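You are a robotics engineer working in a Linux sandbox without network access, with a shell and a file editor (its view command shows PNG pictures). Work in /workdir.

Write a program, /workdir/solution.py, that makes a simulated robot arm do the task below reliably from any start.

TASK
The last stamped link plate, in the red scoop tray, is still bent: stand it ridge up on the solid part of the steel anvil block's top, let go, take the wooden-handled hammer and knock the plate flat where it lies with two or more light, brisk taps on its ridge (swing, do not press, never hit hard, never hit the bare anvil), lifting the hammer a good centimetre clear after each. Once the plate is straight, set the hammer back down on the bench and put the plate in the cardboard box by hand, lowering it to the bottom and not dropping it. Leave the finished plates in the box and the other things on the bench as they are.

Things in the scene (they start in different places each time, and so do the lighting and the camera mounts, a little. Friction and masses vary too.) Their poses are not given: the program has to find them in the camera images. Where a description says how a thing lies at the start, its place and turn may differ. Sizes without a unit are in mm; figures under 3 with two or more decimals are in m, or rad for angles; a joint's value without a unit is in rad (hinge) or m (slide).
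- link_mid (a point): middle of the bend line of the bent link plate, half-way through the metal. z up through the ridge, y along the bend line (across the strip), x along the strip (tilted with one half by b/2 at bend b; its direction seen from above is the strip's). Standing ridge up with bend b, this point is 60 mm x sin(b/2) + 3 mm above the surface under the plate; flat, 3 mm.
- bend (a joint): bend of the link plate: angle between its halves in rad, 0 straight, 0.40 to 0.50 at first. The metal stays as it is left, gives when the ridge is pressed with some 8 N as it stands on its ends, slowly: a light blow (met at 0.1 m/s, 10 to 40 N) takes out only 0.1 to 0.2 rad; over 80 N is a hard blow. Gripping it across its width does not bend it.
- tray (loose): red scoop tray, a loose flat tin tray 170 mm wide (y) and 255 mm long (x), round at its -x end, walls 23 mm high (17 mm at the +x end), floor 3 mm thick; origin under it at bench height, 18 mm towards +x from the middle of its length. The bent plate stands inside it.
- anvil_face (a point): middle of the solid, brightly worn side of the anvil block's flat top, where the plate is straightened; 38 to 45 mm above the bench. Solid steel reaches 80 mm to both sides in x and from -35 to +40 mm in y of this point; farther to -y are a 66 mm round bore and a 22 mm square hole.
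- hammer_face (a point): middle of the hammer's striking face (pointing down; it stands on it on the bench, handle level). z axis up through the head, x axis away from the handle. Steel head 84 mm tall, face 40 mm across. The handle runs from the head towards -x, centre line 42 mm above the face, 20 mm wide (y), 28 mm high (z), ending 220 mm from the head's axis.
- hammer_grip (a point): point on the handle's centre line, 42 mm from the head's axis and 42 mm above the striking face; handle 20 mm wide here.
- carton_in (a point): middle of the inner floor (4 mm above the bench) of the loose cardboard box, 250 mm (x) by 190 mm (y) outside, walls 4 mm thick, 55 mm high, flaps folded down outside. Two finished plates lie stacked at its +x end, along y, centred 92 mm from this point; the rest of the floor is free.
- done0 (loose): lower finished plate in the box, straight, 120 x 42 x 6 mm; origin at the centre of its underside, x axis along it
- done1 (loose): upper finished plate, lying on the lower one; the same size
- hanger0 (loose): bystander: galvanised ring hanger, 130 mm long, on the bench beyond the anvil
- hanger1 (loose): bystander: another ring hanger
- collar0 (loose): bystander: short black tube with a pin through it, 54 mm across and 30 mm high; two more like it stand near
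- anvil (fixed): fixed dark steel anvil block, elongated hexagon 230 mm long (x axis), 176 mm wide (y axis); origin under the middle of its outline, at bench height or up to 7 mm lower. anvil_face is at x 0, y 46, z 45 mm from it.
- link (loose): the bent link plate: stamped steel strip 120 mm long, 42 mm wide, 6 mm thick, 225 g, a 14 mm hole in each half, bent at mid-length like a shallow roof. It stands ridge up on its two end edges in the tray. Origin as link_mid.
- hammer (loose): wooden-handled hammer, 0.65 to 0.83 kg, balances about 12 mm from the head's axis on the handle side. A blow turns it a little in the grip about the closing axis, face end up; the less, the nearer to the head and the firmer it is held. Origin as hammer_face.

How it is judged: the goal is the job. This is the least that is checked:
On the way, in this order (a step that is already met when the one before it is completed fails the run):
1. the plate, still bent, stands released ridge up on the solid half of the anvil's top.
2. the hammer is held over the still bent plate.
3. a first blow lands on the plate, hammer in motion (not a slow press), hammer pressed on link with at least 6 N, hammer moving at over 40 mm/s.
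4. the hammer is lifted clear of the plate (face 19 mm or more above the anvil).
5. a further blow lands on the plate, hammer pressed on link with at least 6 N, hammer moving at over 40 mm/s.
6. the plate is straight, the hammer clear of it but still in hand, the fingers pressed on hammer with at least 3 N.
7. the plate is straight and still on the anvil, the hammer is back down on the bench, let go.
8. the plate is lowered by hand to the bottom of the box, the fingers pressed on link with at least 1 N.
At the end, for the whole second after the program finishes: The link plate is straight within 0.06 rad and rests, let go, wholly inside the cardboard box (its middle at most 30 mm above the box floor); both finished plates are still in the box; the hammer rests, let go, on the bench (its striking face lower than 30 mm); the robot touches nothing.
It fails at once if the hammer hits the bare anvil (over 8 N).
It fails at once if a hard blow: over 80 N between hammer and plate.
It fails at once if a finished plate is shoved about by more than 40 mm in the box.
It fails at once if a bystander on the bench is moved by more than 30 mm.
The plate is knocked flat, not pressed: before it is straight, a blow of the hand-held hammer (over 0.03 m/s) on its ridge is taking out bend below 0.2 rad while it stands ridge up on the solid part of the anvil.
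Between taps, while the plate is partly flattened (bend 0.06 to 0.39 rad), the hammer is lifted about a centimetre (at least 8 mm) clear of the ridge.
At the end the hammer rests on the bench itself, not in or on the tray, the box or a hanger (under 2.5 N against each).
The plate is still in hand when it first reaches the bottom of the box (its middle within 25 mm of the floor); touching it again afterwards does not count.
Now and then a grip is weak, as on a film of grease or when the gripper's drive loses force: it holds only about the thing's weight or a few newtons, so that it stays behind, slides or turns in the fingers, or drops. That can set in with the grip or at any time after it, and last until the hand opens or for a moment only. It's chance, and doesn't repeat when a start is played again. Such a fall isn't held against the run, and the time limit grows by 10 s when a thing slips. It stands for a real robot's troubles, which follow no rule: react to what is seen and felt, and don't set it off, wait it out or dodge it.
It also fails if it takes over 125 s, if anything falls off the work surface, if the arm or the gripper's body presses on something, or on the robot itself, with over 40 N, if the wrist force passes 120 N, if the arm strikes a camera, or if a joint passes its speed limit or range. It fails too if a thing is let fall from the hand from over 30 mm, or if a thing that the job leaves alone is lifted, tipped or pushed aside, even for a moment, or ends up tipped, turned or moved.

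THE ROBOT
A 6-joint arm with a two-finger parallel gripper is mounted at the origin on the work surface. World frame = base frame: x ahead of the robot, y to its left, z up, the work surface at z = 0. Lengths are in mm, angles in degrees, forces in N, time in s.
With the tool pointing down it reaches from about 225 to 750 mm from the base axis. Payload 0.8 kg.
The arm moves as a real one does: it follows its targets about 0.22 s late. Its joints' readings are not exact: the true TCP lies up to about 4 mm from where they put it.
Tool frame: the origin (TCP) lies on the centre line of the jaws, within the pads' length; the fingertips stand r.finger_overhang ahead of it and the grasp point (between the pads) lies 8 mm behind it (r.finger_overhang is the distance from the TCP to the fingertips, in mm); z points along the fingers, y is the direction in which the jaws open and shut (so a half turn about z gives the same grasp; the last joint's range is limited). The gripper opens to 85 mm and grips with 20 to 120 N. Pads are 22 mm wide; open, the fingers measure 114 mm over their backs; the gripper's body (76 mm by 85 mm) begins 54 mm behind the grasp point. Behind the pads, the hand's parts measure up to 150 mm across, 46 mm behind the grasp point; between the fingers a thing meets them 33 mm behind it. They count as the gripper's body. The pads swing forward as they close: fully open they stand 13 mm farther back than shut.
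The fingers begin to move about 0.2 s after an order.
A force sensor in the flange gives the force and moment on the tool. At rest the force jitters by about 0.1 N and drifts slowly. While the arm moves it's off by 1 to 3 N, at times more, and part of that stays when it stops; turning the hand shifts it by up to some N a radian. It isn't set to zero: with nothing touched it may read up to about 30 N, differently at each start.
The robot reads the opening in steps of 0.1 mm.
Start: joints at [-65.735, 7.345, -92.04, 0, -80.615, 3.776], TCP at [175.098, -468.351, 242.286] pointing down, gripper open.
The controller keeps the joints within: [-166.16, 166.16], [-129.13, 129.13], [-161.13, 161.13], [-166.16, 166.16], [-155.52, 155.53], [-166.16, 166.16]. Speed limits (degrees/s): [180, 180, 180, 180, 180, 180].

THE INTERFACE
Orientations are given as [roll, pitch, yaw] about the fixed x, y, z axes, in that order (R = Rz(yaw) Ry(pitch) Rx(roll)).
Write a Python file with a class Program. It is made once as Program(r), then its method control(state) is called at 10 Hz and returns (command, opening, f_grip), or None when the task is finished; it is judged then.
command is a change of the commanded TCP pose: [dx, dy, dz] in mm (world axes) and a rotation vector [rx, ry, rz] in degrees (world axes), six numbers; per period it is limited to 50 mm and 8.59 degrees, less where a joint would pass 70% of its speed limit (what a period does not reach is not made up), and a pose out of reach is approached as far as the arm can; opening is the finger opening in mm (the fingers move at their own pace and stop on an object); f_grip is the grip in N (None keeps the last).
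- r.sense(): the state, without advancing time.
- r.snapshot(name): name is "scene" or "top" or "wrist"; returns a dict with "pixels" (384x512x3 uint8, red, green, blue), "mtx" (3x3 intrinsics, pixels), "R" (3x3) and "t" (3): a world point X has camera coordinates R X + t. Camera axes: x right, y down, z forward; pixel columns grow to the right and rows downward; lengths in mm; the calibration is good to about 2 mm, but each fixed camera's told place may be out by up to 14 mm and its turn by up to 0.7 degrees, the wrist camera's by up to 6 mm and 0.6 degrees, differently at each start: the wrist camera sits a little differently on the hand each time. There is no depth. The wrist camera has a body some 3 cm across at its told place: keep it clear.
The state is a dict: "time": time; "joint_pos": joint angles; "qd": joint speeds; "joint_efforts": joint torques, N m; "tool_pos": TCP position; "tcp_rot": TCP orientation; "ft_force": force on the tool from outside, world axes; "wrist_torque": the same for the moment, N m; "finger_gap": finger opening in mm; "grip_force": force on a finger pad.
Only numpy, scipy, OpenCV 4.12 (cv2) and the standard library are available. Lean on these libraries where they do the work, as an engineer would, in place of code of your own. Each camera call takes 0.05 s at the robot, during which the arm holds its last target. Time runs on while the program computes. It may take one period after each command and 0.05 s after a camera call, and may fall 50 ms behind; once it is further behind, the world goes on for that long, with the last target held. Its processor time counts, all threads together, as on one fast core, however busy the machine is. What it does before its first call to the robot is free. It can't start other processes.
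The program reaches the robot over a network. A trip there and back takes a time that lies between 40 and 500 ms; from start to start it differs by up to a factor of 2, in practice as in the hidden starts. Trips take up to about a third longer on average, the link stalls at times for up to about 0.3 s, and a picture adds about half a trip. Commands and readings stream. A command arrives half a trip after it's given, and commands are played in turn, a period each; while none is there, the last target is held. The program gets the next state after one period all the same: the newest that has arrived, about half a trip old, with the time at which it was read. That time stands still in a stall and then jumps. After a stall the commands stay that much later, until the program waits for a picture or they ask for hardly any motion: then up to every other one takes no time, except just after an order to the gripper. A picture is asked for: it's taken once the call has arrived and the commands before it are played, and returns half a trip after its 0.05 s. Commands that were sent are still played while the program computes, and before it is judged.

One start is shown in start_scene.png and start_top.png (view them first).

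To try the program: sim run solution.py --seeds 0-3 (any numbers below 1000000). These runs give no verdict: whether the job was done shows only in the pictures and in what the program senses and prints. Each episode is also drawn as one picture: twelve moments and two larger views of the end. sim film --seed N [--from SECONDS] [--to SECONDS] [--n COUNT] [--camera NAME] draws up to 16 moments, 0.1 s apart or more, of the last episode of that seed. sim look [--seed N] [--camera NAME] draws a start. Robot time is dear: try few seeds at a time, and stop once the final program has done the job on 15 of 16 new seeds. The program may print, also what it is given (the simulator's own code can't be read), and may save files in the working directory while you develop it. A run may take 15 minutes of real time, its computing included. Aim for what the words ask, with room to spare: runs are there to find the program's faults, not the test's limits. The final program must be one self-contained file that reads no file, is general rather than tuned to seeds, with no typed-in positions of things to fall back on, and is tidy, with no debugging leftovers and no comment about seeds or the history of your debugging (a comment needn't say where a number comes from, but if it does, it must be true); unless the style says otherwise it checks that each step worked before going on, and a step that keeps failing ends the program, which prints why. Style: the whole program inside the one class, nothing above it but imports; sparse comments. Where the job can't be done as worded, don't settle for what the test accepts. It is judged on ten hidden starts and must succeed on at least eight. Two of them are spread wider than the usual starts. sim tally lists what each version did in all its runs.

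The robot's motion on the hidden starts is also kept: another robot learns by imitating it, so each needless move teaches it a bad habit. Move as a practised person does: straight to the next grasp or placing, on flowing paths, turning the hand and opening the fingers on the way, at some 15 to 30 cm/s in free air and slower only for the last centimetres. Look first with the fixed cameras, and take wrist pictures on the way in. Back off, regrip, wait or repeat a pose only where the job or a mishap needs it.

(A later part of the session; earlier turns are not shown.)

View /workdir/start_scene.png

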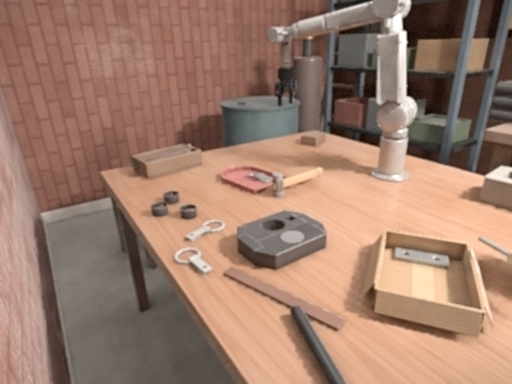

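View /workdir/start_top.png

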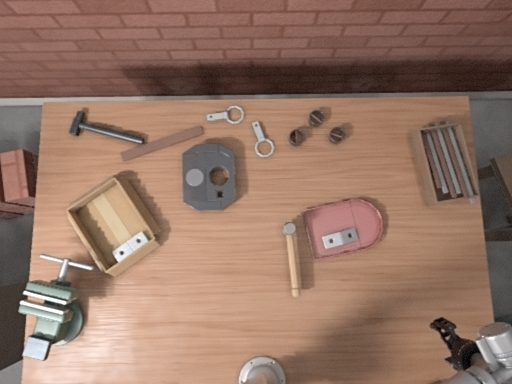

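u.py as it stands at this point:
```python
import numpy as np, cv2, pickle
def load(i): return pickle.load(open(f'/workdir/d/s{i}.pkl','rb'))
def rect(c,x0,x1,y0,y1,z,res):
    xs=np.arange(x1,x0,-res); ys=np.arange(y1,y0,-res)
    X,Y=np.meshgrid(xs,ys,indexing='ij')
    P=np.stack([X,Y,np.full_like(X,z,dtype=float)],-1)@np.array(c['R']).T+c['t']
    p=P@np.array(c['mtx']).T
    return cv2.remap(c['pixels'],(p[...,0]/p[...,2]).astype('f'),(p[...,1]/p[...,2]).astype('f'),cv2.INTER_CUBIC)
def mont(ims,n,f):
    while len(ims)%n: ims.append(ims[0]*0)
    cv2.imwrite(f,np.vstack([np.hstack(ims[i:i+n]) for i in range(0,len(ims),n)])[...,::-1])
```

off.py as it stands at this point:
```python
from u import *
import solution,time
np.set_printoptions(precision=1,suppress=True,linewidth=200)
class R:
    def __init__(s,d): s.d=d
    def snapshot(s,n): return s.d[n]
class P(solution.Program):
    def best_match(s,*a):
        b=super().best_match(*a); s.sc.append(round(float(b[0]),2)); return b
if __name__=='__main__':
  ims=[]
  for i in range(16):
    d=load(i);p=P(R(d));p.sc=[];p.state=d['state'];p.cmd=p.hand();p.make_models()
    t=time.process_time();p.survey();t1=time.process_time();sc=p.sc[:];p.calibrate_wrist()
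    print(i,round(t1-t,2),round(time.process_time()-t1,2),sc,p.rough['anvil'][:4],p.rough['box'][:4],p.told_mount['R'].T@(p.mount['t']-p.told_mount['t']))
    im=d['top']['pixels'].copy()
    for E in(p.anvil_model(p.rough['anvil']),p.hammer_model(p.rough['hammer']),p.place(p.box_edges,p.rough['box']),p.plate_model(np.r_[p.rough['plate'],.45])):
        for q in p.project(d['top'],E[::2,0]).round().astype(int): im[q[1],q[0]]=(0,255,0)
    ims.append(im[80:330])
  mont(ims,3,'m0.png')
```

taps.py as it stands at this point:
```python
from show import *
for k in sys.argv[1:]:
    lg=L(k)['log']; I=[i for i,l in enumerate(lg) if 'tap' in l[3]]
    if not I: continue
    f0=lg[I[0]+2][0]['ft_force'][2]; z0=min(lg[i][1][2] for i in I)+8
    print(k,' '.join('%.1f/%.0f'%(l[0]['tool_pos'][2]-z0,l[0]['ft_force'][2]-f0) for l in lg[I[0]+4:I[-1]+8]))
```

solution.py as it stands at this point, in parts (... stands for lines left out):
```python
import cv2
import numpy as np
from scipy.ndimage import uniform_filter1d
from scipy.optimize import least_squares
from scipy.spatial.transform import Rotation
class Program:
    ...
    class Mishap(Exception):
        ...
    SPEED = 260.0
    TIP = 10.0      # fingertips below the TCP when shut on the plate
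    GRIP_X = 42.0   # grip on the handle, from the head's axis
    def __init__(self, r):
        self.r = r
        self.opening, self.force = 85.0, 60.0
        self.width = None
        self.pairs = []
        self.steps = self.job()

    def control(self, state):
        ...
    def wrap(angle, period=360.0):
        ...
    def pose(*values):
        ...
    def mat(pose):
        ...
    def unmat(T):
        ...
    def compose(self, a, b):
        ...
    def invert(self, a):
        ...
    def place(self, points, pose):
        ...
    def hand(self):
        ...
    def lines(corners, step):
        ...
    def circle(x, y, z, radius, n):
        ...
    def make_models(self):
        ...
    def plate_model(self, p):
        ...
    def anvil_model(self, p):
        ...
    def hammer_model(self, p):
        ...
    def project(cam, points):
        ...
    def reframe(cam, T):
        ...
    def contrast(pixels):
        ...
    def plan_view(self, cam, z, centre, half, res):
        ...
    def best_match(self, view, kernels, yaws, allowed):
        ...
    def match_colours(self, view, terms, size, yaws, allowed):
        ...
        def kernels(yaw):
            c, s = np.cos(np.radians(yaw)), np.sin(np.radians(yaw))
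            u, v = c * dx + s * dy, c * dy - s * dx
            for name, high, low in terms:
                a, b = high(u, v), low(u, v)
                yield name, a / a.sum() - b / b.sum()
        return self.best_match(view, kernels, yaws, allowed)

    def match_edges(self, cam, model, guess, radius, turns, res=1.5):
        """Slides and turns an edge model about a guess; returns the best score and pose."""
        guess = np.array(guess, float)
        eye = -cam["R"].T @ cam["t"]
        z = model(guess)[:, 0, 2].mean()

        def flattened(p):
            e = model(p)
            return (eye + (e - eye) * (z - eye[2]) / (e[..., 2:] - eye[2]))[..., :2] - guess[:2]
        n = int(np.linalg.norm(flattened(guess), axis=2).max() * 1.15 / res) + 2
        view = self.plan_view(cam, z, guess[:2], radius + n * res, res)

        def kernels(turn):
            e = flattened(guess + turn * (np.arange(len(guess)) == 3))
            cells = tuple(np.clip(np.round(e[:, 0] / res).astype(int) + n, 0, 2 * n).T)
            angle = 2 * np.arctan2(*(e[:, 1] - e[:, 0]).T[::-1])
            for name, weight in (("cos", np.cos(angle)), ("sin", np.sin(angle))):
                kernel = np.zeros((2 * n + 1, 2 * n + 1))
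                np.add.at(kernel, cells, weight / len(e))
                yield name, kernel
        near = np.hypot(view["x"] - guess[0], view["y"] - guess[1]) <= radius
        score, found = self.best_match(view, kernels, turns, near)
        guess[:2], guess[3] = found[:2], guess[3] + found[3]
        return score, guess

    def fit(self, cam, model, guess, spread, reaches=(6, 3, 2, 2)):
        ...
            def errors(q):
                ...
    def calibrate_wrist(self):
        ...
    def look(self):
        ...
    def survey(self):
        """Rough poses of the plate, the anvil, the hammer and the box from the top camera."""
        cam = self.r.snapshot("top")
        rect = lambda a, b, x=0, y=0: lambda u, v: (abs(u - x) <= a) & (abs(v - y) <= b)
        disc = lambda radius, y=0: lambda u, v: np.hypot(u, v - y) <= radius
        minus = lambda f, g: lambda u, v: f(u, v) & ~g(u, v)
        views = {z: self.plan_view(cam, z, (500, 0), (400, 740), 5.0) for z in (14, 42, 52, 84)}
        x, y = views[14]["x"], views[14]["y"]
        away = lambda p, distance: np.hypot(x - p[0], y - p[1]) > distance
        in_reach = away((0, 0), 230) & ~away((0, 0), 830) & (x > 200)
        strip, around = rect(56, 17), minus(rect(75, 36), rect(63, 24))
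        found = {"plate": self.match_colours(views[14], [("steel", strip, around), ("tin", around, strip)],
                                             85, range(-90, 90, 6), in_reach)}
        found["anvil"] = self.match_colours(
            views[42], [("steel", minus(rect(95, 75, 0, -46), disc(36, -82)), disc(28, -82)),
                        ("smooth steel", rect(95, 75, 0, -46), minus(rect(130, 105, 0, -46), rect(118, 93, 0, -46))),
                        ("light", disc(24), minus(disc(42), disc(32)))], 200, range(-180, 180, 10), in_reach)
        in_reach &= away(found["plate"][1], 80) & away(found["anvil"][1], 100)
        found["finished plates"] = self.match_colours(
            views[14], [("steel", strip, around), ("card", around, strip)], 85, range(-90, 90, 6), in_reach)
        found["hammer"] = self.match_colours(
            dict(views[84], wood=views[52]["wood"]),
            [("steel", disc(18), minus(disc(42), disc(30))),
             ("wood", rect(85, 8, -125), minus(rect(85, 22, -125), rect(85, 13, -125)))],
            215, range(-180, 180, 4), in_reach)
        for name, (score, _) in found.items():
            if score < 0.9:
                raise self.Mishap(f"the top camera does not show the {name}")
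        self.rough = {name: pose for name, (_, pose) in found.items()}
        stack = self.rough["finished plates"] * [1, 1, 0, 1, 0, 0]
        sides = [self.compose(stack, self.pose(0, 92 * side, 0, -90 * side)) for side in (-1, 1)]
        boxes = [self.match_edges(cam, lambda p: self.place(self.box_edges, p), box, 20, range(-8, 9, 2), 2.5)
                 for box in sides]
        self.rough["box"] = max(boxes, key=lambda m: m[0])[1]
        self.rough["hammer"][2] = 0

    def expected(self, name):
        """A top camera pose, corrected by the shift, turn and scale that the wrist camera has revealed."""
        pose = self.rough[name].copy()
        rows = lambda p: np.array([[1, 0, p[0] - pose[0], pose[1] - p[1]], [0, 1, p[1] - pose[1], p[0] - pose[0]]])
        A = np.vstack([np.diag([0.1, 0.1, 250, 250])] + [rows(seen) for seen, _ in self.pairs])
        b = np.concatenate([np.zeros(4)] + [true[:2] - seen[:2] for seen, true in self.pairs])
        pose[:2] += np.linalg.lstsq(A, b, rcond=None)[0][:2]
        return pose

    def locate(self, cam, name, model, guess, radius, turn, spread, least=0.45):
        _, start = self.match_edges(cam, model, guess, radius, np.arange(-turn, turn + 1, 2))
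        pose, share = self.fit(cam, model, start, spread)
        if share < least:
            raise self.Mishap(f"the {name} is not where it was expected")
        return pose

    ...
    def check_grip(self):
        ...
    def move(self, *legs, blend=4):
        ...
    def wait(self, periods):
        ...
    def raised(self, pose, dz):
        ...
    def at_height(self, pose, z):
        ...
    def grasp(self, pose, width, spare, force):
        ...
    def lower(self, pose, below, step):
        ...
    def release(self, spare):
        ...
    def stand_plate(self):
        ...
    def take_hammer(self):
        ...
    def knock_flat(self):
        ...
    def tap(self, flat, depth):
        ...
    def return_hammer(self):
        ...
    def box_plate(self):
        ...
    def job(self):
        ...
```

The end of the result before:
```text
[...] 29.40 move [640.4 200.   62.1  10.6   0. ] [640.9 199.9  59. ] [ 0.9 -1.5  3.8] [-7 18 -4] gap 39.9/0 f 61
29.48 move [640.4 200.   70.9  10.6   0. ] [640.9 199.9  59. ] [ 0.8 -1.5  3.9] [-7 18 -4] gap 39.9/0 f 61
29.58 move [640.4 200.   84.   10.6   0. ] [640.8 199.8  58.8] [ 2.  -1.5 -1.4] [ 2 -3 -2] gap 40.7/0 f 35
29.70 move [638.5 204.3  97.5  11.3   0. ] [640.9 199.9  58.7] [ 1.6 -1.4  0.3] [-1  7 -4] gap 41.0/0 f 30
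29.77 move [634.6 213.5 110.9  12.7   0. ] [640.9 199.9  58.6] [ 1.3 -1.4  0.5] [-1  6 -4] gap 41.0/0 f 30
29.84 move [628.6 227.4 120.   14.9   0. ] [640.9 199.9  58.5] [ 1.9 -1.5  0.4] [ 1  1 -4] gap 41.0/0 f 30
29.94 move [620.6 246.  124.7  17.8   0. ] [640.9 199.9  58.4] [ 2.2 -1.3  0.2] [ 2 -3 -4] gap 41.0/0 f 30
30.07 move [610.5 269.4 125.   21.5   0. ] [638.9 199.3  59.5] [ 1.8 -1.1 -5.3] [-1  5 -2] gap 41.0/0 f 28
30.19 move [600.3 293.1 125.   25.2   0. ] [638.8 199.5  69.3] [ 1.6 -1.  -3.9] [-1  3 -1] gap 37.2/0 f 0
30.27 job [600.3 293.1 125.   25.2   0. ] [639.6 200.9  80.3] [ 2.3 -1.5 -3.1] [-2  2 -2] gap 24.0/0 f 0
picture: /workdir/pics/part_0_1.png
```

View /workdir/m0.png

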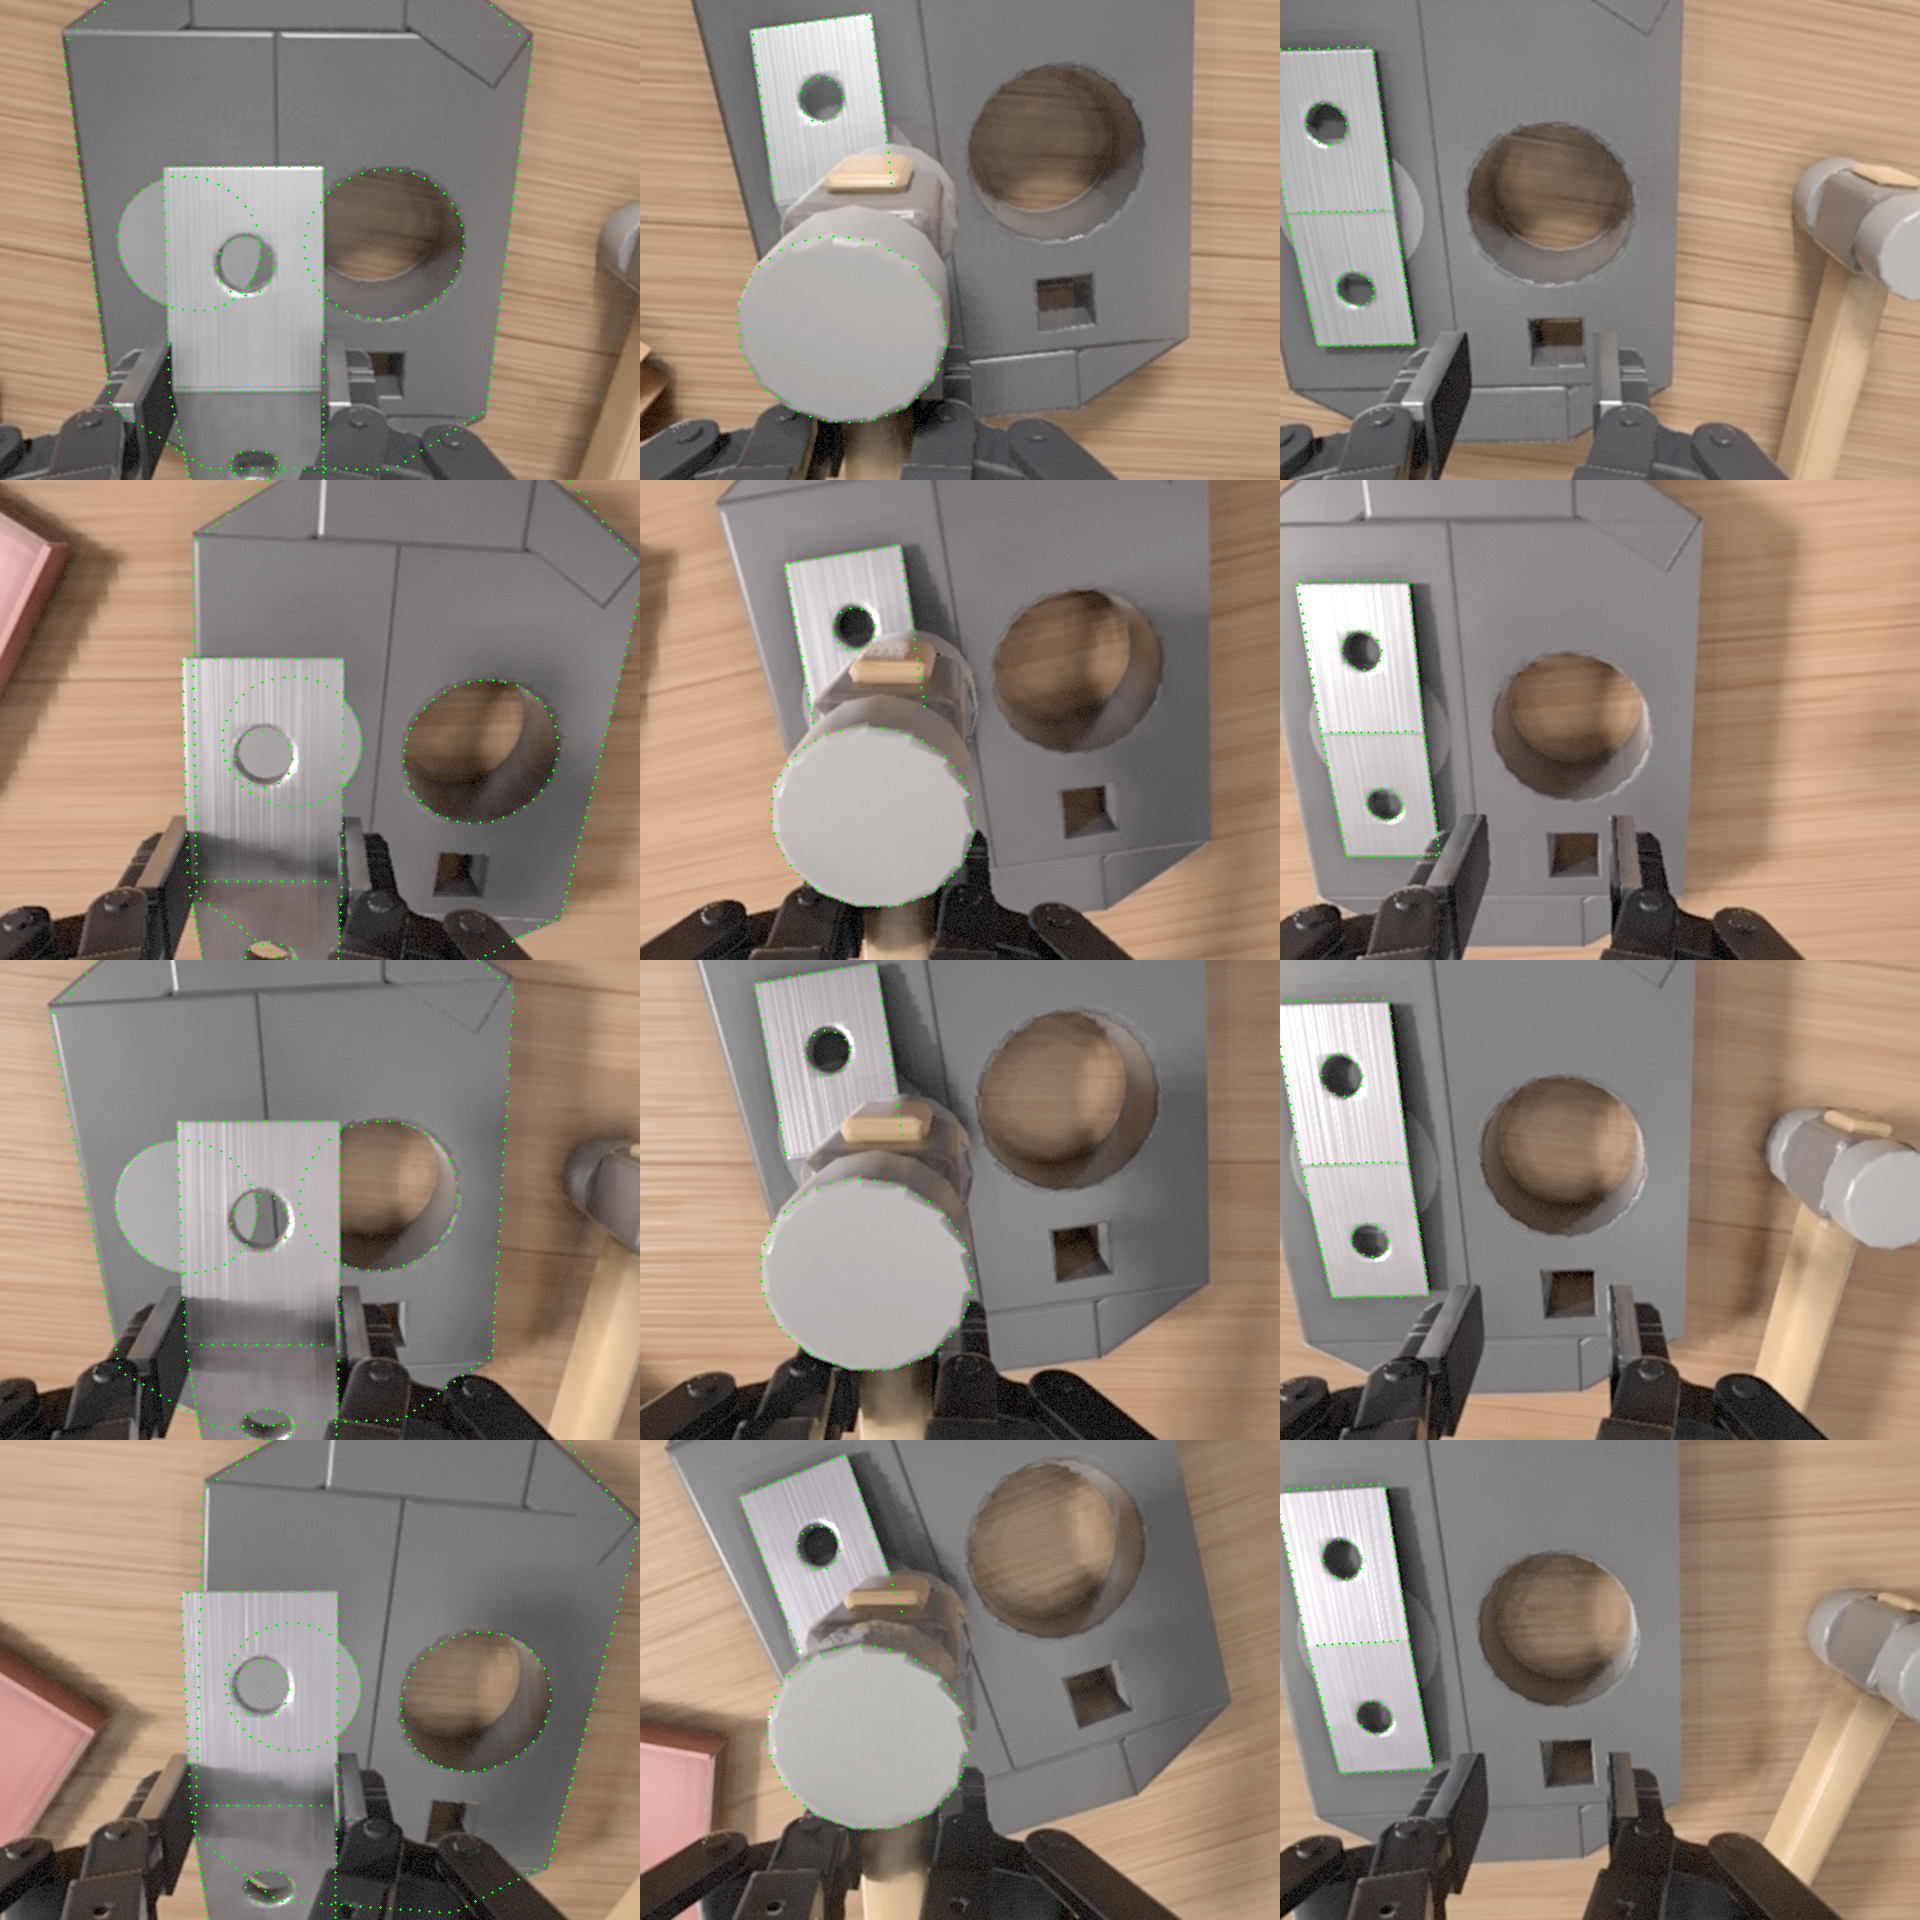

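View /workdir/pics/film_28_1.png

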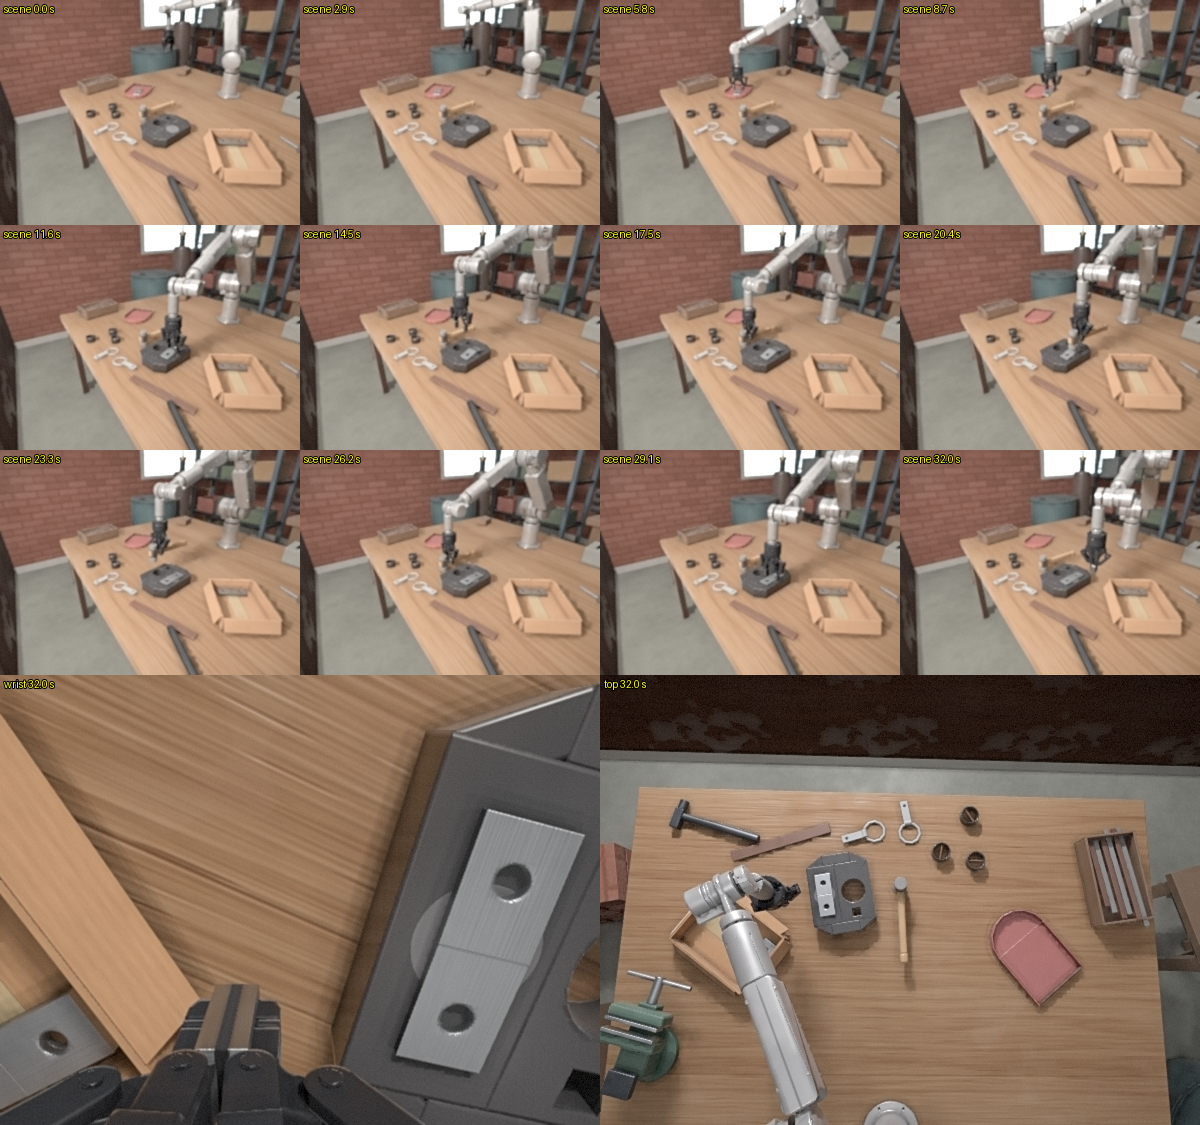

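```bash
cd /workdir; python3 -c "
from u import *
d=load(8)
a=cv2.resize(d['top']['pixels'][220:340,0:140],None,fx=6,fy=6,interpolation=cv2.INTER_CUBIC);b=cv2.resize(d['scene']['pixels'][200:320,372:512],None,fx=6,fy=6,interpolation=cv2.INTER_CUBIC)
mont([a,b],2,'m0.png')
P=lambda c:c['mtx']@np.c_[c['R'],c['t']]
X=cv2.triangulatePoints(P(d['top']),P(d['scene']),np.array([[91.],[263]]),np.array([[476.],[242]]));print(X[:3]/X[3])
"
```

View /workdir/m0.png

```text
[[371.31256887]
 [520.71064702]
 [ 73.30495395]]
```

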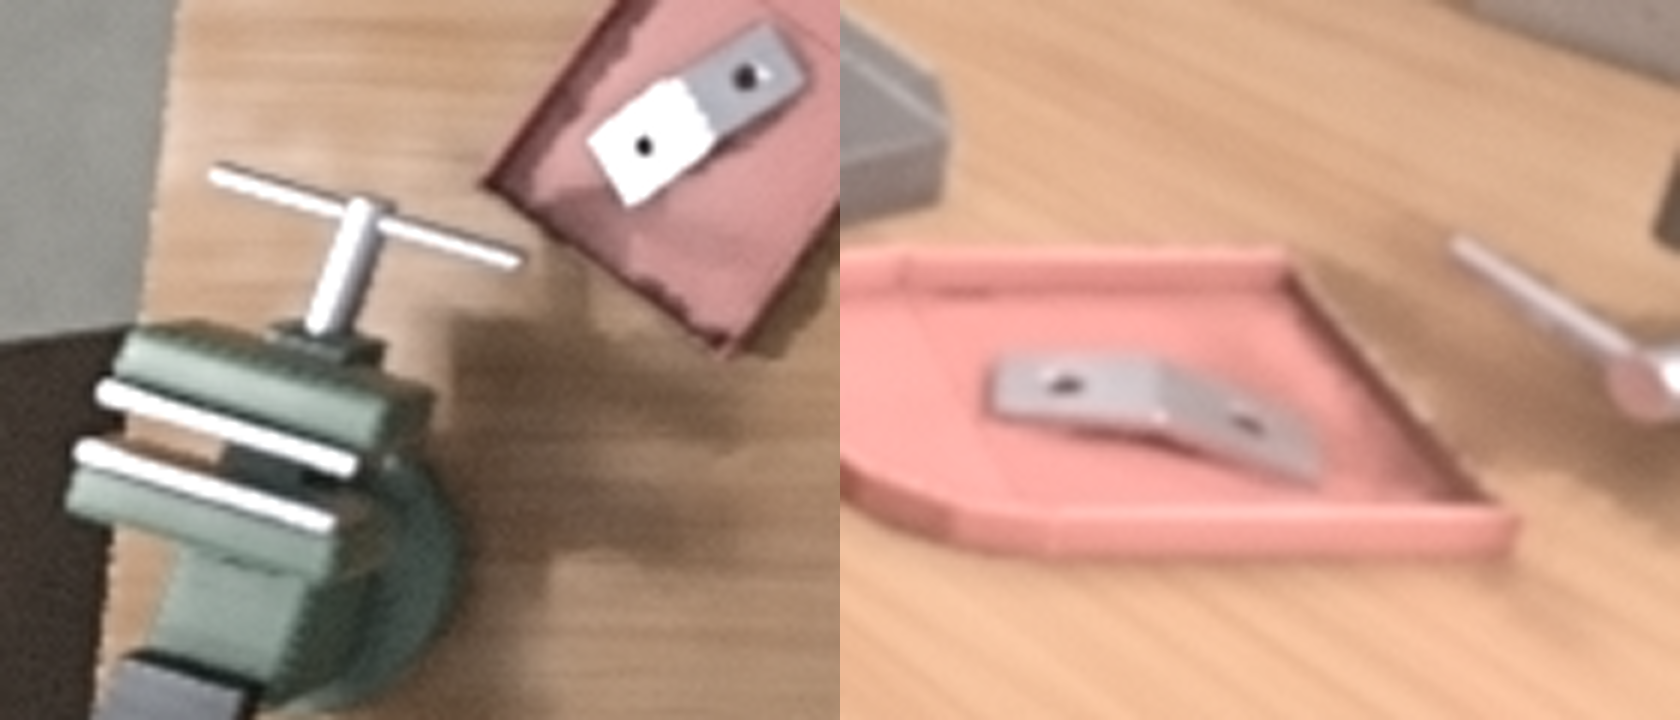

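```bash
cd /workdir; python3 - <<'E'
s=open('solution.py').read()
def rep(a,b):
    global s
    assert s.count(a)==1,a
    s=s.replace(a,b)
rep('''        self.width = None
        self.pairs = []
''','''        self.load = None    # what the hand holds: "plate" or "hammer"
        self.lost = {}      # things that slipped, and where the hand was then
        self.pairs = {}     # poses of things as the top camera and the wrist camera see them
        self.anvil = self.home = None
        self.on_anvil = self.straight = False
        self.make_models()
''')
rep("for seen, _ in self.pairs]","for seen, _ in self.pairs.values()]")
rep("for seen, true in self.pairs]","for seen, true in self.pairs.values()]")
rep('''def match_edges(self, cam, model, guess, radius, turns, res=1.5):''','''def match_edges(self, cam, model, guess, radius, turns, res=1.5, avoid=None):''')
rep('''<= radius
        score, found''','''<= radius
        if avoid is not None:
            near &= np.hypot(view["x"] - avoid[0], view["y"] - avoid[1]) > 35
        score, found''')
rep('''        self.rough["box"] = max(boxes, key=lambda m: m[0])[1]
        self.rough["hammer"][2] = 0
''','''        score, box = max(boxes, key=lambda m: m[0])
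        if score < 0.3:
            raise self.Mishap("the top camera does not show the box")
        self.rough["box"], self.rough["hammer"][2] = box, 0
        self.spots = self.spots_in_box(cam, box)

    def spots_in_box(self, cam, box):
        """Places for the plate in the box's frame, rated by the room left to walls and overhanging steel."""
        view = self.plan_view(cam, 70, box[:2], 170, 4.0)
        steel = np.stack([view["x"], view["y"], 0 * view["x"]], -1)[view["steel"] > 0.6]
        steel = self.place(steel, self.invert(box))[:, :2]
        steel = steel[(steel[:, 0] < 40) | (abs(steel[:, 1]) > 95)]
        spots = []
        for turn, parts in ((0, [(60, 21), (20, 62)]), (90, [(21, 60), (62, 20)])):
            for x in range(-45, 0, 5):
                for y in range(-20, 21, 5):
                    room = min(min(x - a + 121, 71 - x - a, 91 - abs(y) - b) for a, b in parts)
                    for a, b in parts + [(38, 75) if turn == 0 else (75, 38)]:
                        gaps = np.maximum(abs(steel - [x, y]) - [a, b], 0)
                        room = np.linalg.norm(gaps, axis=1).min(initial=room)
                    spot = self.pose(x, y, 0, turn)
                    beyond = max(np.hypot(*self.compose(box, spot)[:2]) - 715, 0)
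                    spots.append((min(room, 25) - 0.3 * beyond - 0.05 * np.hypot(x + 25, y), spot))
        return spots
''')
a=s.index("    def locate(")
s=s[:a]+'''    def locate(self, cam, name, model, guess, radius, turn, spread, least=0.5):
        _, start = self.match_edges(cam, model, guess, radius, np.arange(-turn, turn + 1, 2))
        pose, share = self.fit(cam, model, start, spread)
        if share < least:
            raise self.Mishap(f"the {name} is not where it was expected")
        return pose

    def search(self, cam, name, options, centre, radius, period, spread, avoid=None):
        """Finds a thing at any turn around a centre; options are (model, pose it may have taken)."""
        found = []
        for model, guess in options:
            guess = np.r_[centre[:2], guess[2:]]
            _, guess = self.match_edges(cam, model, guess, radius, range(0, period, 6), 2.5, avoid)
            _, guess = self.match_edges(cam, model, guess, 12, range(-6, 7, 2))
            found.append((*self.fit(cam, model, guess, spread, (10, 6, 3, 2, 2)), model))
        pose, share, model = max(found, key=lambda f: f[1])
        if share < 0.55:
            raise self.Mishap(f"the {name} cannot be found")
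        return pose, model

    def in_hand(self, cam, name, model, spread):
        """The load's pose in the hand's frame, also if it has turned between the pads."""
        cam = self.reframe(cam, self.mat(cam["hand"]))
        pose, share = self.fit(cam, model, self.match_edges(cam, model, self.held, 8, [0])[1], spread)
        if share < 0.5:
            pivot = self.pose(0, 0, 8 if name == "hammer" else 0)
            loose = self.compose(self.invert(pivot), self.held)
            turned = [np.r_[self.compose(pivot + self.pose(0, 0, -drop, 0, pitch), loose), self.held[6:]]
                      for pitch in range(-30, 46, 6) for drop in (0, 8)]
            start = max((self.match_edges(cam, model, p, 10, [0]) for p in turned), key=lambda m: m[0])[1]
            pose, share = self.fit(cam, model, start, np.maximum(spread, np.eye(len(start))[4] * 3))
        if share < 0.4:
            raise self.Mishap(f"the {name} is not to be seen in the hand")
        return pose

    # Motion

    def check_grip(self):
        if self.load and abs(self.state["finger_gap"] - self.gap) > 4:
            name, self.load = self.load, None
            self.lost[name] = self.compose(self.hand(), self.held)
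            raise self.Mishap(f"the {name} slipped from the fingers")

    def move(self, *legs, blend=4):
        """Follows legs of (pose, speed), rounding the corners over `blend` periods."""
        points, times = [self.cmd], [0.0]
        for pose, speed in legs:
            step = pose[:6] - points[-1]
            points.append(pose[:6])
            times.append(times[-1] + max(np.linalg.norm(step[:3]) / speed, np.linalg.norm(step[3:]) / 75, 1e-3))
        n = int(np.ceil(times[-1] / 0.1))
        t = np.arange(1 - blend, n + blend + 1) * times[-1] / n
        path = np.stack([np.interp(t, times, axis) for axis in np.transpose(points)], 1)
        path = uniform_filter1d(path, blend, axis=0, mode="nearest", origin=(blend - 1) // 2)
        for pose in path[blend:-1]:
            self.check_grip()
            yield pose

    def wait(self, periods):
        for _ in range(periods):
            self.check_grip()
            yield self.cmd

    def raised(self, pose, dz):
        return pose[:6] + self.pose(0, 0, dz)

    def at_height(self, pose, z):
        return self.raised(pose, z - pose[2])

    def travel(self, target, z=128.0):
        """Rises to a clear height on the spot, unless already there, and swings over to the target."""
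        rise = self.at_height(self.cmd, max(z, self.cmd[2]))
        yield from self.move((rise, 220), (self.at_height(target, max(z, target[2])), self.SPEED),
                             (target, 200), blend=5)

    def facing(self, pose, yaw):
        """The plate's pose or its half turn, whichever is nearer to a yaw and within the last joint's range."""
        bearing = np.degrees(np.arctan2(pose[1], pose[0]))
        both = [np.r_[self.compose(pose, self.pose(0, 0, 0, turn)), pose[6:]] for turn in (0, 180)]
        return min(both, key=lambda p: abs(p[3] - yaw) + 1000 * (abs(p[3] - bearing) > 145))

    def lower(self, pose, below, step, above=1.5):
        """Comes down to just above a pose, then feels for a support; tells whether it met one."""
        yield from self.move((self.raised(pose, min(above + 30, self.cmd[2] - pose[2])), 200),
                             (self.raised(pose, above + 6), 130), (self.raised(pose, above), 35), blend=3)
        free = []
        for _ in range(int((below + above) / step) + 10):
            self.check_grip()
            lift, z = self.state["ft_force"][2], self.state["tool_pos"][2]
            if len(free) > 1 and lift > np.median(free) + (2.5 if z < pose[2] + above + 5 else 15):
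                yield self.at_height(self.cmd, z - 0.3)
                return True
            free.append(lift)
            yield self.at_height(self.cmd, max(self.cmd[2] - step, pose[2] - below))
        return False

    def grasp(self, name, thing, grip, width, force, feel=False):
        """Takes a thing with the hand at `grip`; with `feel`, the fingertips first find what it lies on."""
        self.opening, self.force = width + (14 if name == "plate" else 18), force
        if feel:
            if (yield from self.lower(grip, 4, 0.7, above=8)):
                yield self.raised(self.cmd, 2.5)
            yield from self.wait(3)
        else:
            yield from self.move((self.raised(grip, min(40, self.cmd[2] - grip[2])), 220),
                                 (self.raised(grip, 10), 160), (grip, 70), blend=3)
            yield from self.wait(1)
        self.opening = 0.0
        for _ in range(20):
            yield self.cmd
            self.gap = self.state["finger_gap"]
            if self.gap < width - 5 or self.gap < width + 1 and self.state["grip_force"] > 0.8 * force:
                break
        if abs(self.gap - width + 1) > 3:
            self.lost[name] = thing
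            raise self.Mishap(f"the fingers missed the {name}")
        self.load, self.held = name, np.r_[self.compose(self.invert(self.hand()), thing), thing[6:]]

    def release(self):
        self.opening, self.load = self.gap + 17, None
        yield from self.wait(3)

    def look_down_on(self, place):
        """A wide wrist picture for finding something that has slipped."""
        view = self.pose(*place[:2], 200, np.clip(self.cmd[3], -45, 45))
        view[:2] *= min(1, 680 / np.hypot(*view[:2]))
        self.opening = min(self.state["finger_gap"] + 30, 56)
        yield from self.wait(3)
        yield from self.travel(view)
        self.opening = 85.0
        yield from self.wait(6)
        return self.look()

    # The job: each step returns the next one

    def begin(self):
        self.survey()
        self.calibrate_wrist()
        self.plate = np.r_[self.at_height(self.expected("plate"), 21), 0.45]
        yield self.cmd
        return self.take_plate

    def lies_on_anvil(self, plate):
        ends = self.place(np.array([(x, y, 0) for x in (-58, 58) for y in (-19, 19)]),
                          self.compose(self.invert(self.anvil), plate))
        return (abs(ends[:, 0]) < 80).all() and (abs(ends[:, 1] - 2.5) < 37.5).all() and (ends[:, 2] > -8).all()

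    def find_plate(self):
        place = self.lost["plate"]
        cam = yield from self.look_down_on(place)
        bends = [0.0] if self.straight else [self.plate[6], -self.plate[6]]
        options = [(self.plate_model, np.r_[0, 0, floor + 3 + 30 * max(b, 0), 0, 0, 0, b])
                   for floor in (3, 24, 43) for b in bends]
        self.plate, _ = self.search(cam, "plate", options, place, 150, 180, [15, 15, 15, 8, 10, 8, 0.03],
                                    self.expected("finished plates"))
        if self.plate[6] < -0.2:
            raise self.Mishap("the bent plate lies ridge down and cannot be turned over")
        del self.lost["plate"]
        self.on_anvil, self.fallen = False, True
        return self.take_plate

    def take_plate(self):
        guess = self.facing(self.plate, self.expected("anvil")[3] + 0.1 * self.cmd[3])
        yield from self.travel(self.pose(*guess[:2], max(128, guess[2] + 80), guess[3]))
        spread = [9, 9, 9, 5, 6, 4, 0.03] if self.fallen else [9, 9, 4, 5, 0, 0, 0.03]
        self.lost["plate"] = guess
        plate = self.plate = self.locate(self.look(), "plate", self.plate_model, guess, 35, 8, spread)
        del self.lost["plate"]
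        if not self.fallen:
            self.pairs["plate"] = self.rough["plate"], plate
        tilt = np.where(abs(plate[4:6]) > 6, np.clip(plate[4:6], -25, 25), 0)
        grip = self.pose(*plate[:2], plate[2] + (5 if self.straight else -5), plate[3], *tilt)
        yield from self.grasp("plate", plate, grip, 42, 50, feel=self.fallen)
        return self.box_plate if self.straight else self.stand_plate

    def stand_plate(self):
        guess = self.expected("anvil")
        side = -12 if self.cmd[1] < guess[1] else -34   # the arm's lag shifts the view towards where it comes from
        yield from self.travel(self.at_height(self.compose(guess, self.pose(0, side)), 130))
        cam = self.look()
        self.held = self.in_hand(cam, "plate", self.plate_model, [5, 1, 2, 1, 3, 0, 0.02])
        self.anvil = self.locate(cam, "anvil", self.anvil_model, guess, 30, 10, [9, 9, 5, 5, 0, 0], 0.35)
        self.pairs["anvil"] = self.rough["anvil"], self.anvil
        bend = self.held[6]
        self.plate = np.r_[self.raised(self.anvil, 3.3 + 60 * np.sin(bend / 2)), bend]
        if not (yield from self.lower(self.compose(self.plate, self.invert(self.held)), 7, 0.25)):
            raise self.Mishap("the plate did not meet the anvil")
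        yield from self.release()
        self.on_anvil = True
        return self.take_hammer

    def find_hammer(self):
        place = self.lost["hammer"]
        cam = yield from self.look_down_on(self.compose(self.pose(*place[:4]), self.pose(-30)))
        options = [(self.hammer_model, self.pose(0, 0, z)) for z in (0, 45, 58)]
        self.hammer, _ = self.search(cam, "hammer", options, place, 130, 360, [15, 15, 12, 8, 0, 0])
        del self.lost["hammer"]
        return self.take_hammer

    def take_hammer(self):
        guess = self.expected("hammer") if self.home is None else self.hammer
        grip = self.pose(-self.GRIP_X, 0, 33)
        yield from self.travel(self.raised(self.compose(guess, grip), 100), guess[2] + 133)
        self.lost["hammer"] = guess
        self.hammer = self.locate(self.look(), "hammer", self.hammer_model, guess, 25, 8, [9, 9, 2.5, 5, 0, 0])
        del self.lost["hammer"]
        if self.home is None:
            self.home, self.pairs["hammer"] = self.hammer, (self.rough["hammer"], self.hammer)
        yield from self.grasp("hammer", self.hammer, self.compose(self.hammer, grip), 20, 120)
        return self.knock_flat if self.on_anvil and not self.straight else self.return_hammer

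    def tap(self, flat, depth, dwell):
        """One swing aimed `depth` above the flat plate's level; the arm's lag rounds it off short of that."""
        for z in [24, 12, 0] + [0] * dwell + [15, 29, 34]:
            self.check_grip()
            self.felt.append((self.state["tool_pos"][2] - flat[2], self.state["ft_force"][2]))
            yield self.raised(flat, depth + z)

    def knock_flat(self):
        face = self.pose(*self.plate[:2], self.anvil[2] + 6, np.clip(self.hammer[3], -45, 45))
        hover = self.raised(self.compose(face, self.invert(self.held)), 36)
        yield from self.move((self.at_height(self.cmd, max(hover[2], self.cmd[2] + 15)), 200), (hover, self.SPEED))
        cam = self.look()
        self.held = self.in_hand(cam, "hammer", lambda p: self.place(self.head_edges, p), [5, 3, 5, 0, 0, 0])
        far_half = lambda p: self.plate_model(p)[:len(self.half_edges)]
        self.plate = self.locate(cam, "plate", far_half, self.plate, 12, 6, [4, 4, 0, 3, 0, 0, 0], 0.3)
        face[:2] = self.plate[:2]
        flat = self.compose(face, self.invert(self.held))
        self.felt = []
        for depth, dwell in self.BLOWS:
            yield from self.tap(flat, depth, dwell)
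        yield from self.wait(3)
        return self.return_hammer

    BLOWS = (2, 1), (-3, 1), (-9, 2)

    def return_hammer(self):
        pose = self.compose(self.home, self.invert(self.held))
        clear = self.anvil[2] + 30 + pose[2] - self.home[2]
        yield from self.move((self.at_height(self.cmd, max(clear, self.cmd[2])), 200),
                             (self.at_height(pose, clear), self.SPEED))
        if not (yield from self.lower(pose, 10, 0.4)):
            raise self.Mishap("the hammer did not meet the bench")
        self.hammer = self.home
        yield from self.release()
        return self.inspect_plate

    def inspect_plate(self):
        """Seen from the side, any bend left shows as a kink in the plate's long edges."""
        guess = np.r_[self.at_height(self.plate, self.anvil[2] + 4), 0.03]
        yield from self.travel(self.at_height(self.compose(guess, self.pose(-25, -45)), 130))
        self.lost["plate"] = guess
        self.plate = self.locate(self.look(), "plate", self.plate_model, guess, 20, 8, [9, 9, 3, 5, 0, 0, 0.2])
        del self.lost["plate"]
        self.straight = True
        grip = self.at_height(self.plate, self.anvil[2] + self.TIP + 0.3)
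        yield from self.grasp("plate", np.r_[self.at_height(self.plate, self.anvil[2] + 3), 0.0], grip, 42, 60)
        return self.box_plate

    def box_plate(self):
        box = self.at_height(self.expected("box"), self.home[2] + 7)
        spots = [(room, self.facing(self.compose(box, spot), self.cmd[3])) for room, spot in self.spots]
        _, spot = max(spots, key=lambda s: s[0] - 0.05 * abs(s[1][3] - self.cmd[3]))
        pose = self.compose(spot, self.invert(self.held))
        yield from self.travel(self.raised(pose, 55), 122)
        if not (yield from self.lower(pose, 12, 0.6, above=3)):
            raise self.Mishap("the plate did not meet the bottom of the box")
        yield from self.release()
        self.plate = np.r_[spot, 0.0]
        yield from self.move((self.at_height(self.cmd, 120), 200))
        self.lost["plate"] = self.plate
        self.locate(self.look(), "plate", self.plate_model, self.plate, 20, 8, [9, 9, 5, 5, 0, 0, 0.1])
        return None

    def job(self):
        self.cmd, self.fallen = self.hand(), False
        step, failures = self.begin, {}
        while step:
            try:
                step = yield from step()
            except self.Mishap as why:
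                print(f"{step.__name__}: {why}")
                failures[step] = failures.get(step, 0) + 1
                if failures[step] > 2:
                    print("Stopped: this step keeps failing.")
                    return
                if "hammer" in self.lost:
                    step = self.find_hammer
                elif "plate" in self.lost:
                    step = self.find_plate
'''
open('solution.py','w').write(s)
s=open('dev.py').read()
s=s[:s.index("    def tap")]
open('dev.py','w').write(s)
E
sed -i 's/min(lg\[i\]\[1\]\[2\] for i in I)+8/min(lg[i][1][2] for i in I)+9/' taps.py
python3 off.py | cut -c1-60 | head -3;  sim run dev.py --seeds 6-9; python3 taps.py 25575 3206 15082 8343
```

```text
0 0.95 0.24 [1.83, 1.93, 1.8, 1.82, 0.65, 0.2] [500. 255.  4
1 0.97 0.25 [1.93, 1.87, 1.81, 1.84, 0.19, 0.78] [625. 215. 
2 0.99 0.26 [1.85, 1.92, 1.77, 1.72, 0.16, 0.68] [480. 225. 
seed 6: stopped at 23.97 s: joint 6 passed its speed limit (23.97 s, 1.4 s of it while the program computed)
  peaks (forces smoothed over 0.04 s; joint_speed as a share of its limit): {'wrist_N': 26.16, 'joint_speed': 1.11}
  printed:
    key 25575
     0.0 fit <lambda> [-2.32 -2.4   6.77  0.24  0.    0.  ] q 0.92
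     6.5 fit plate_model [458.15 456.86  24.59   9.16   0.     0.     0.48] q 0.82
     11.0 fit plate_model [-0.67 -0.03  0.67 -0.07 -0.62 -0.02  0.46] q 0.74
     11.0 fit anvil_model [626.29 258.78  43.4    5.85   0.     0.  ] q 0.61
     14.4 lower True dz -0.4
     16.6 fit hammer_model [703.35 -17.78   1.26  16.91   0.     0.  ] q 0.94
     21.0 fit <lambda> [ 42.6   -0.07 -34.4   -0.03   0.04   0.05] q 0.79
     21.0 fit <lambda> [626.79 259.27  60.47   5.68   0.     0.     0.46] q 0.84
seed 7: stopped at 33.47 s: the arm or the gripper's body pressed on something with over 40 N (gripper body on vice_c8) (33.47 s, 1.46 s of it while the program computed)
  peaks (forces smoothed over 0.04 s; joint_speed as a share of its limit): {'wrist_N': 40.34, 'joint_speed': 0.22}
  printed:
    key 3206
     0.0 fit <lambda> [-2.65  1.08  3.61  0.26  0.    0.  ] q 0.92
     3.4 fit plate_model [ 371.03 -418.36   24.98  -59.45    0.      0.      0.51] q 0.95
     8.9 fit plate_model [ 0.65 -0.22  1.99  0.11 -0.1   0.02  0.53] q 0.68
     8.9 fit anvil_model [571.99 243.8   40.36 -10.45   0.     0.  ] q 0.65
     11.9 lower True dz -0.6
     14.7 fit hammer_model [ 628.6  -155.08    1.04   11.47    0.      0.  ] q 0.96
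     18.9 fit <lambda> [ 43.08   0.21 -34.25  -0.01   0.03   0.05] q 0.75
     18.9 fit <lambda> [572.09 244.11  59.29 -10.33   0.     0.     0.53] q 0.75
     25.7 lower True dz -0.0
     28.3 fit plate_model [575.4  243.06  46.6   -9.88   0.     0.     0.01] q 0.94
seed 8: ran (39.29 s, 1.38 s of it while the program computed)
  peaks (forces smoothed over 0.04 s; joint_speed as a share of its limit): {'wrist_N': 21.42, 'joint_speed': 0.35}
  printed:
    key 15082
     0.0 fit <lambda> [-3.86  1.52  3.24 -0.46  0.    0.  ] q 0.92
     6.3 fit plate_model [453.88 471.64  23.18 -53.74   0.     0.     0.44] q 0.98
     10.3 fit plate_model [-0.43 -0.11  3.57  0.12 -0.18 -0.07  0.51] q 0.70
     10.3 fit anvil_model [462.17 258.99  42.21 -10.69   0.     0.  ] q 0.54
     13.5 lower True dz -1.1
     15.9 fit hammer_model [596.1  -74.11   1.47   1.64   0.     0.  ] q 0.83
     19.9 fit <lambda> [ 42.2    0.48 -34.5   -0.04   0.06   0.03] q 0.81
     19.9 fit <lambda> [462.25 259.38  60.69 -10.37   0.     0.     0.51] q 0.79
     26.5 lower True dz -0.2
     28.9 fit plate_model [465.71 257.87  48.98 -10.05   0.     0.     0.  ] q 0.85
     36.3 lower True dz 1.2
     37.5 fit plate_model [ 524.29 -400.77   10.04  -20.13    0.      0.     -0.03] q 0.94
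seed 9: ran (35.03 s, 1.42 s of it while the program computed)
  peaks (forces smoothed over 0.04 s; joint_speed as a share of its limit): {'wrist_N': 25.95, 'joint_speed': 0.27}
  printed:
    key 8343
     0.0 fit <lambda> [-2.38 -3.04  3.56 -0.09  0.    0.  ] q 0.92
     4.2 fit plate_model [ 403.53 -279.52   23.03   43.74    0.      0.      0.46] q 0.89
     8.9 fit plate_model [-1.13 -0.45  2.62  0.42  1.58  0.09  0.44] q 0.63
     8.9 fit anvil_model [661.21  75.85  47.43   8.79   0.     0.  ] q 0.65
     11.5 lower True dz 1.0
     13.5 fit hammer_model [ 609.65 -145.69    1.48    8.73    0.      0.  ] q 0.93
     17.3 fit <lambda> [ 41.91   0.24 -34.25  -0.04   0.03   0.03] q 0.79
     17.3 fit <lambda> [662.38  76.57  63.87   8.86   0.     0.     0.44] q 0.60
     23.6 lower True dz -0.1
     25.4 fit plate_model [663.5   76.23  52.2    8.32   0.     0.     0.06] q 0.84
     31.8 lower True dz 0.6
     33.0 fit plate_model [441.56 301.59   9.42  59.96   0.     0.    -0.01] q 0.92
seed 6 drawn, picture: /workdir/pics/film_32_6.png
seed 7 drawn, picture: /workdir/pics/film_32_7.png
seed 8 drawn, picture: /workdir/pics/film_32_8.png
seed 9 drawn, picture: /workdir/pics/film_32_9.png
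4 run
Traceback (most recent call last):
  File "/workdir/taps.py", line 3, in <module>
    lg=L(k)['log']; I=[i for i,l in enumerate(lg) if 'tap' in l[3]]
       ~^^^
  File "/workdir/show.py", line 4, in L
    def L(k): return pickle.load(open(f'/workdir/d/r_{k}.pkl','rb'))
                                 ~~~~^^^^^^^^^^^^^^^^^^^^^^^^^^^^^^
FileNotFoundError: [Errno 2] No such file or directory: '/workdir/d/r_25575.pkl'
```

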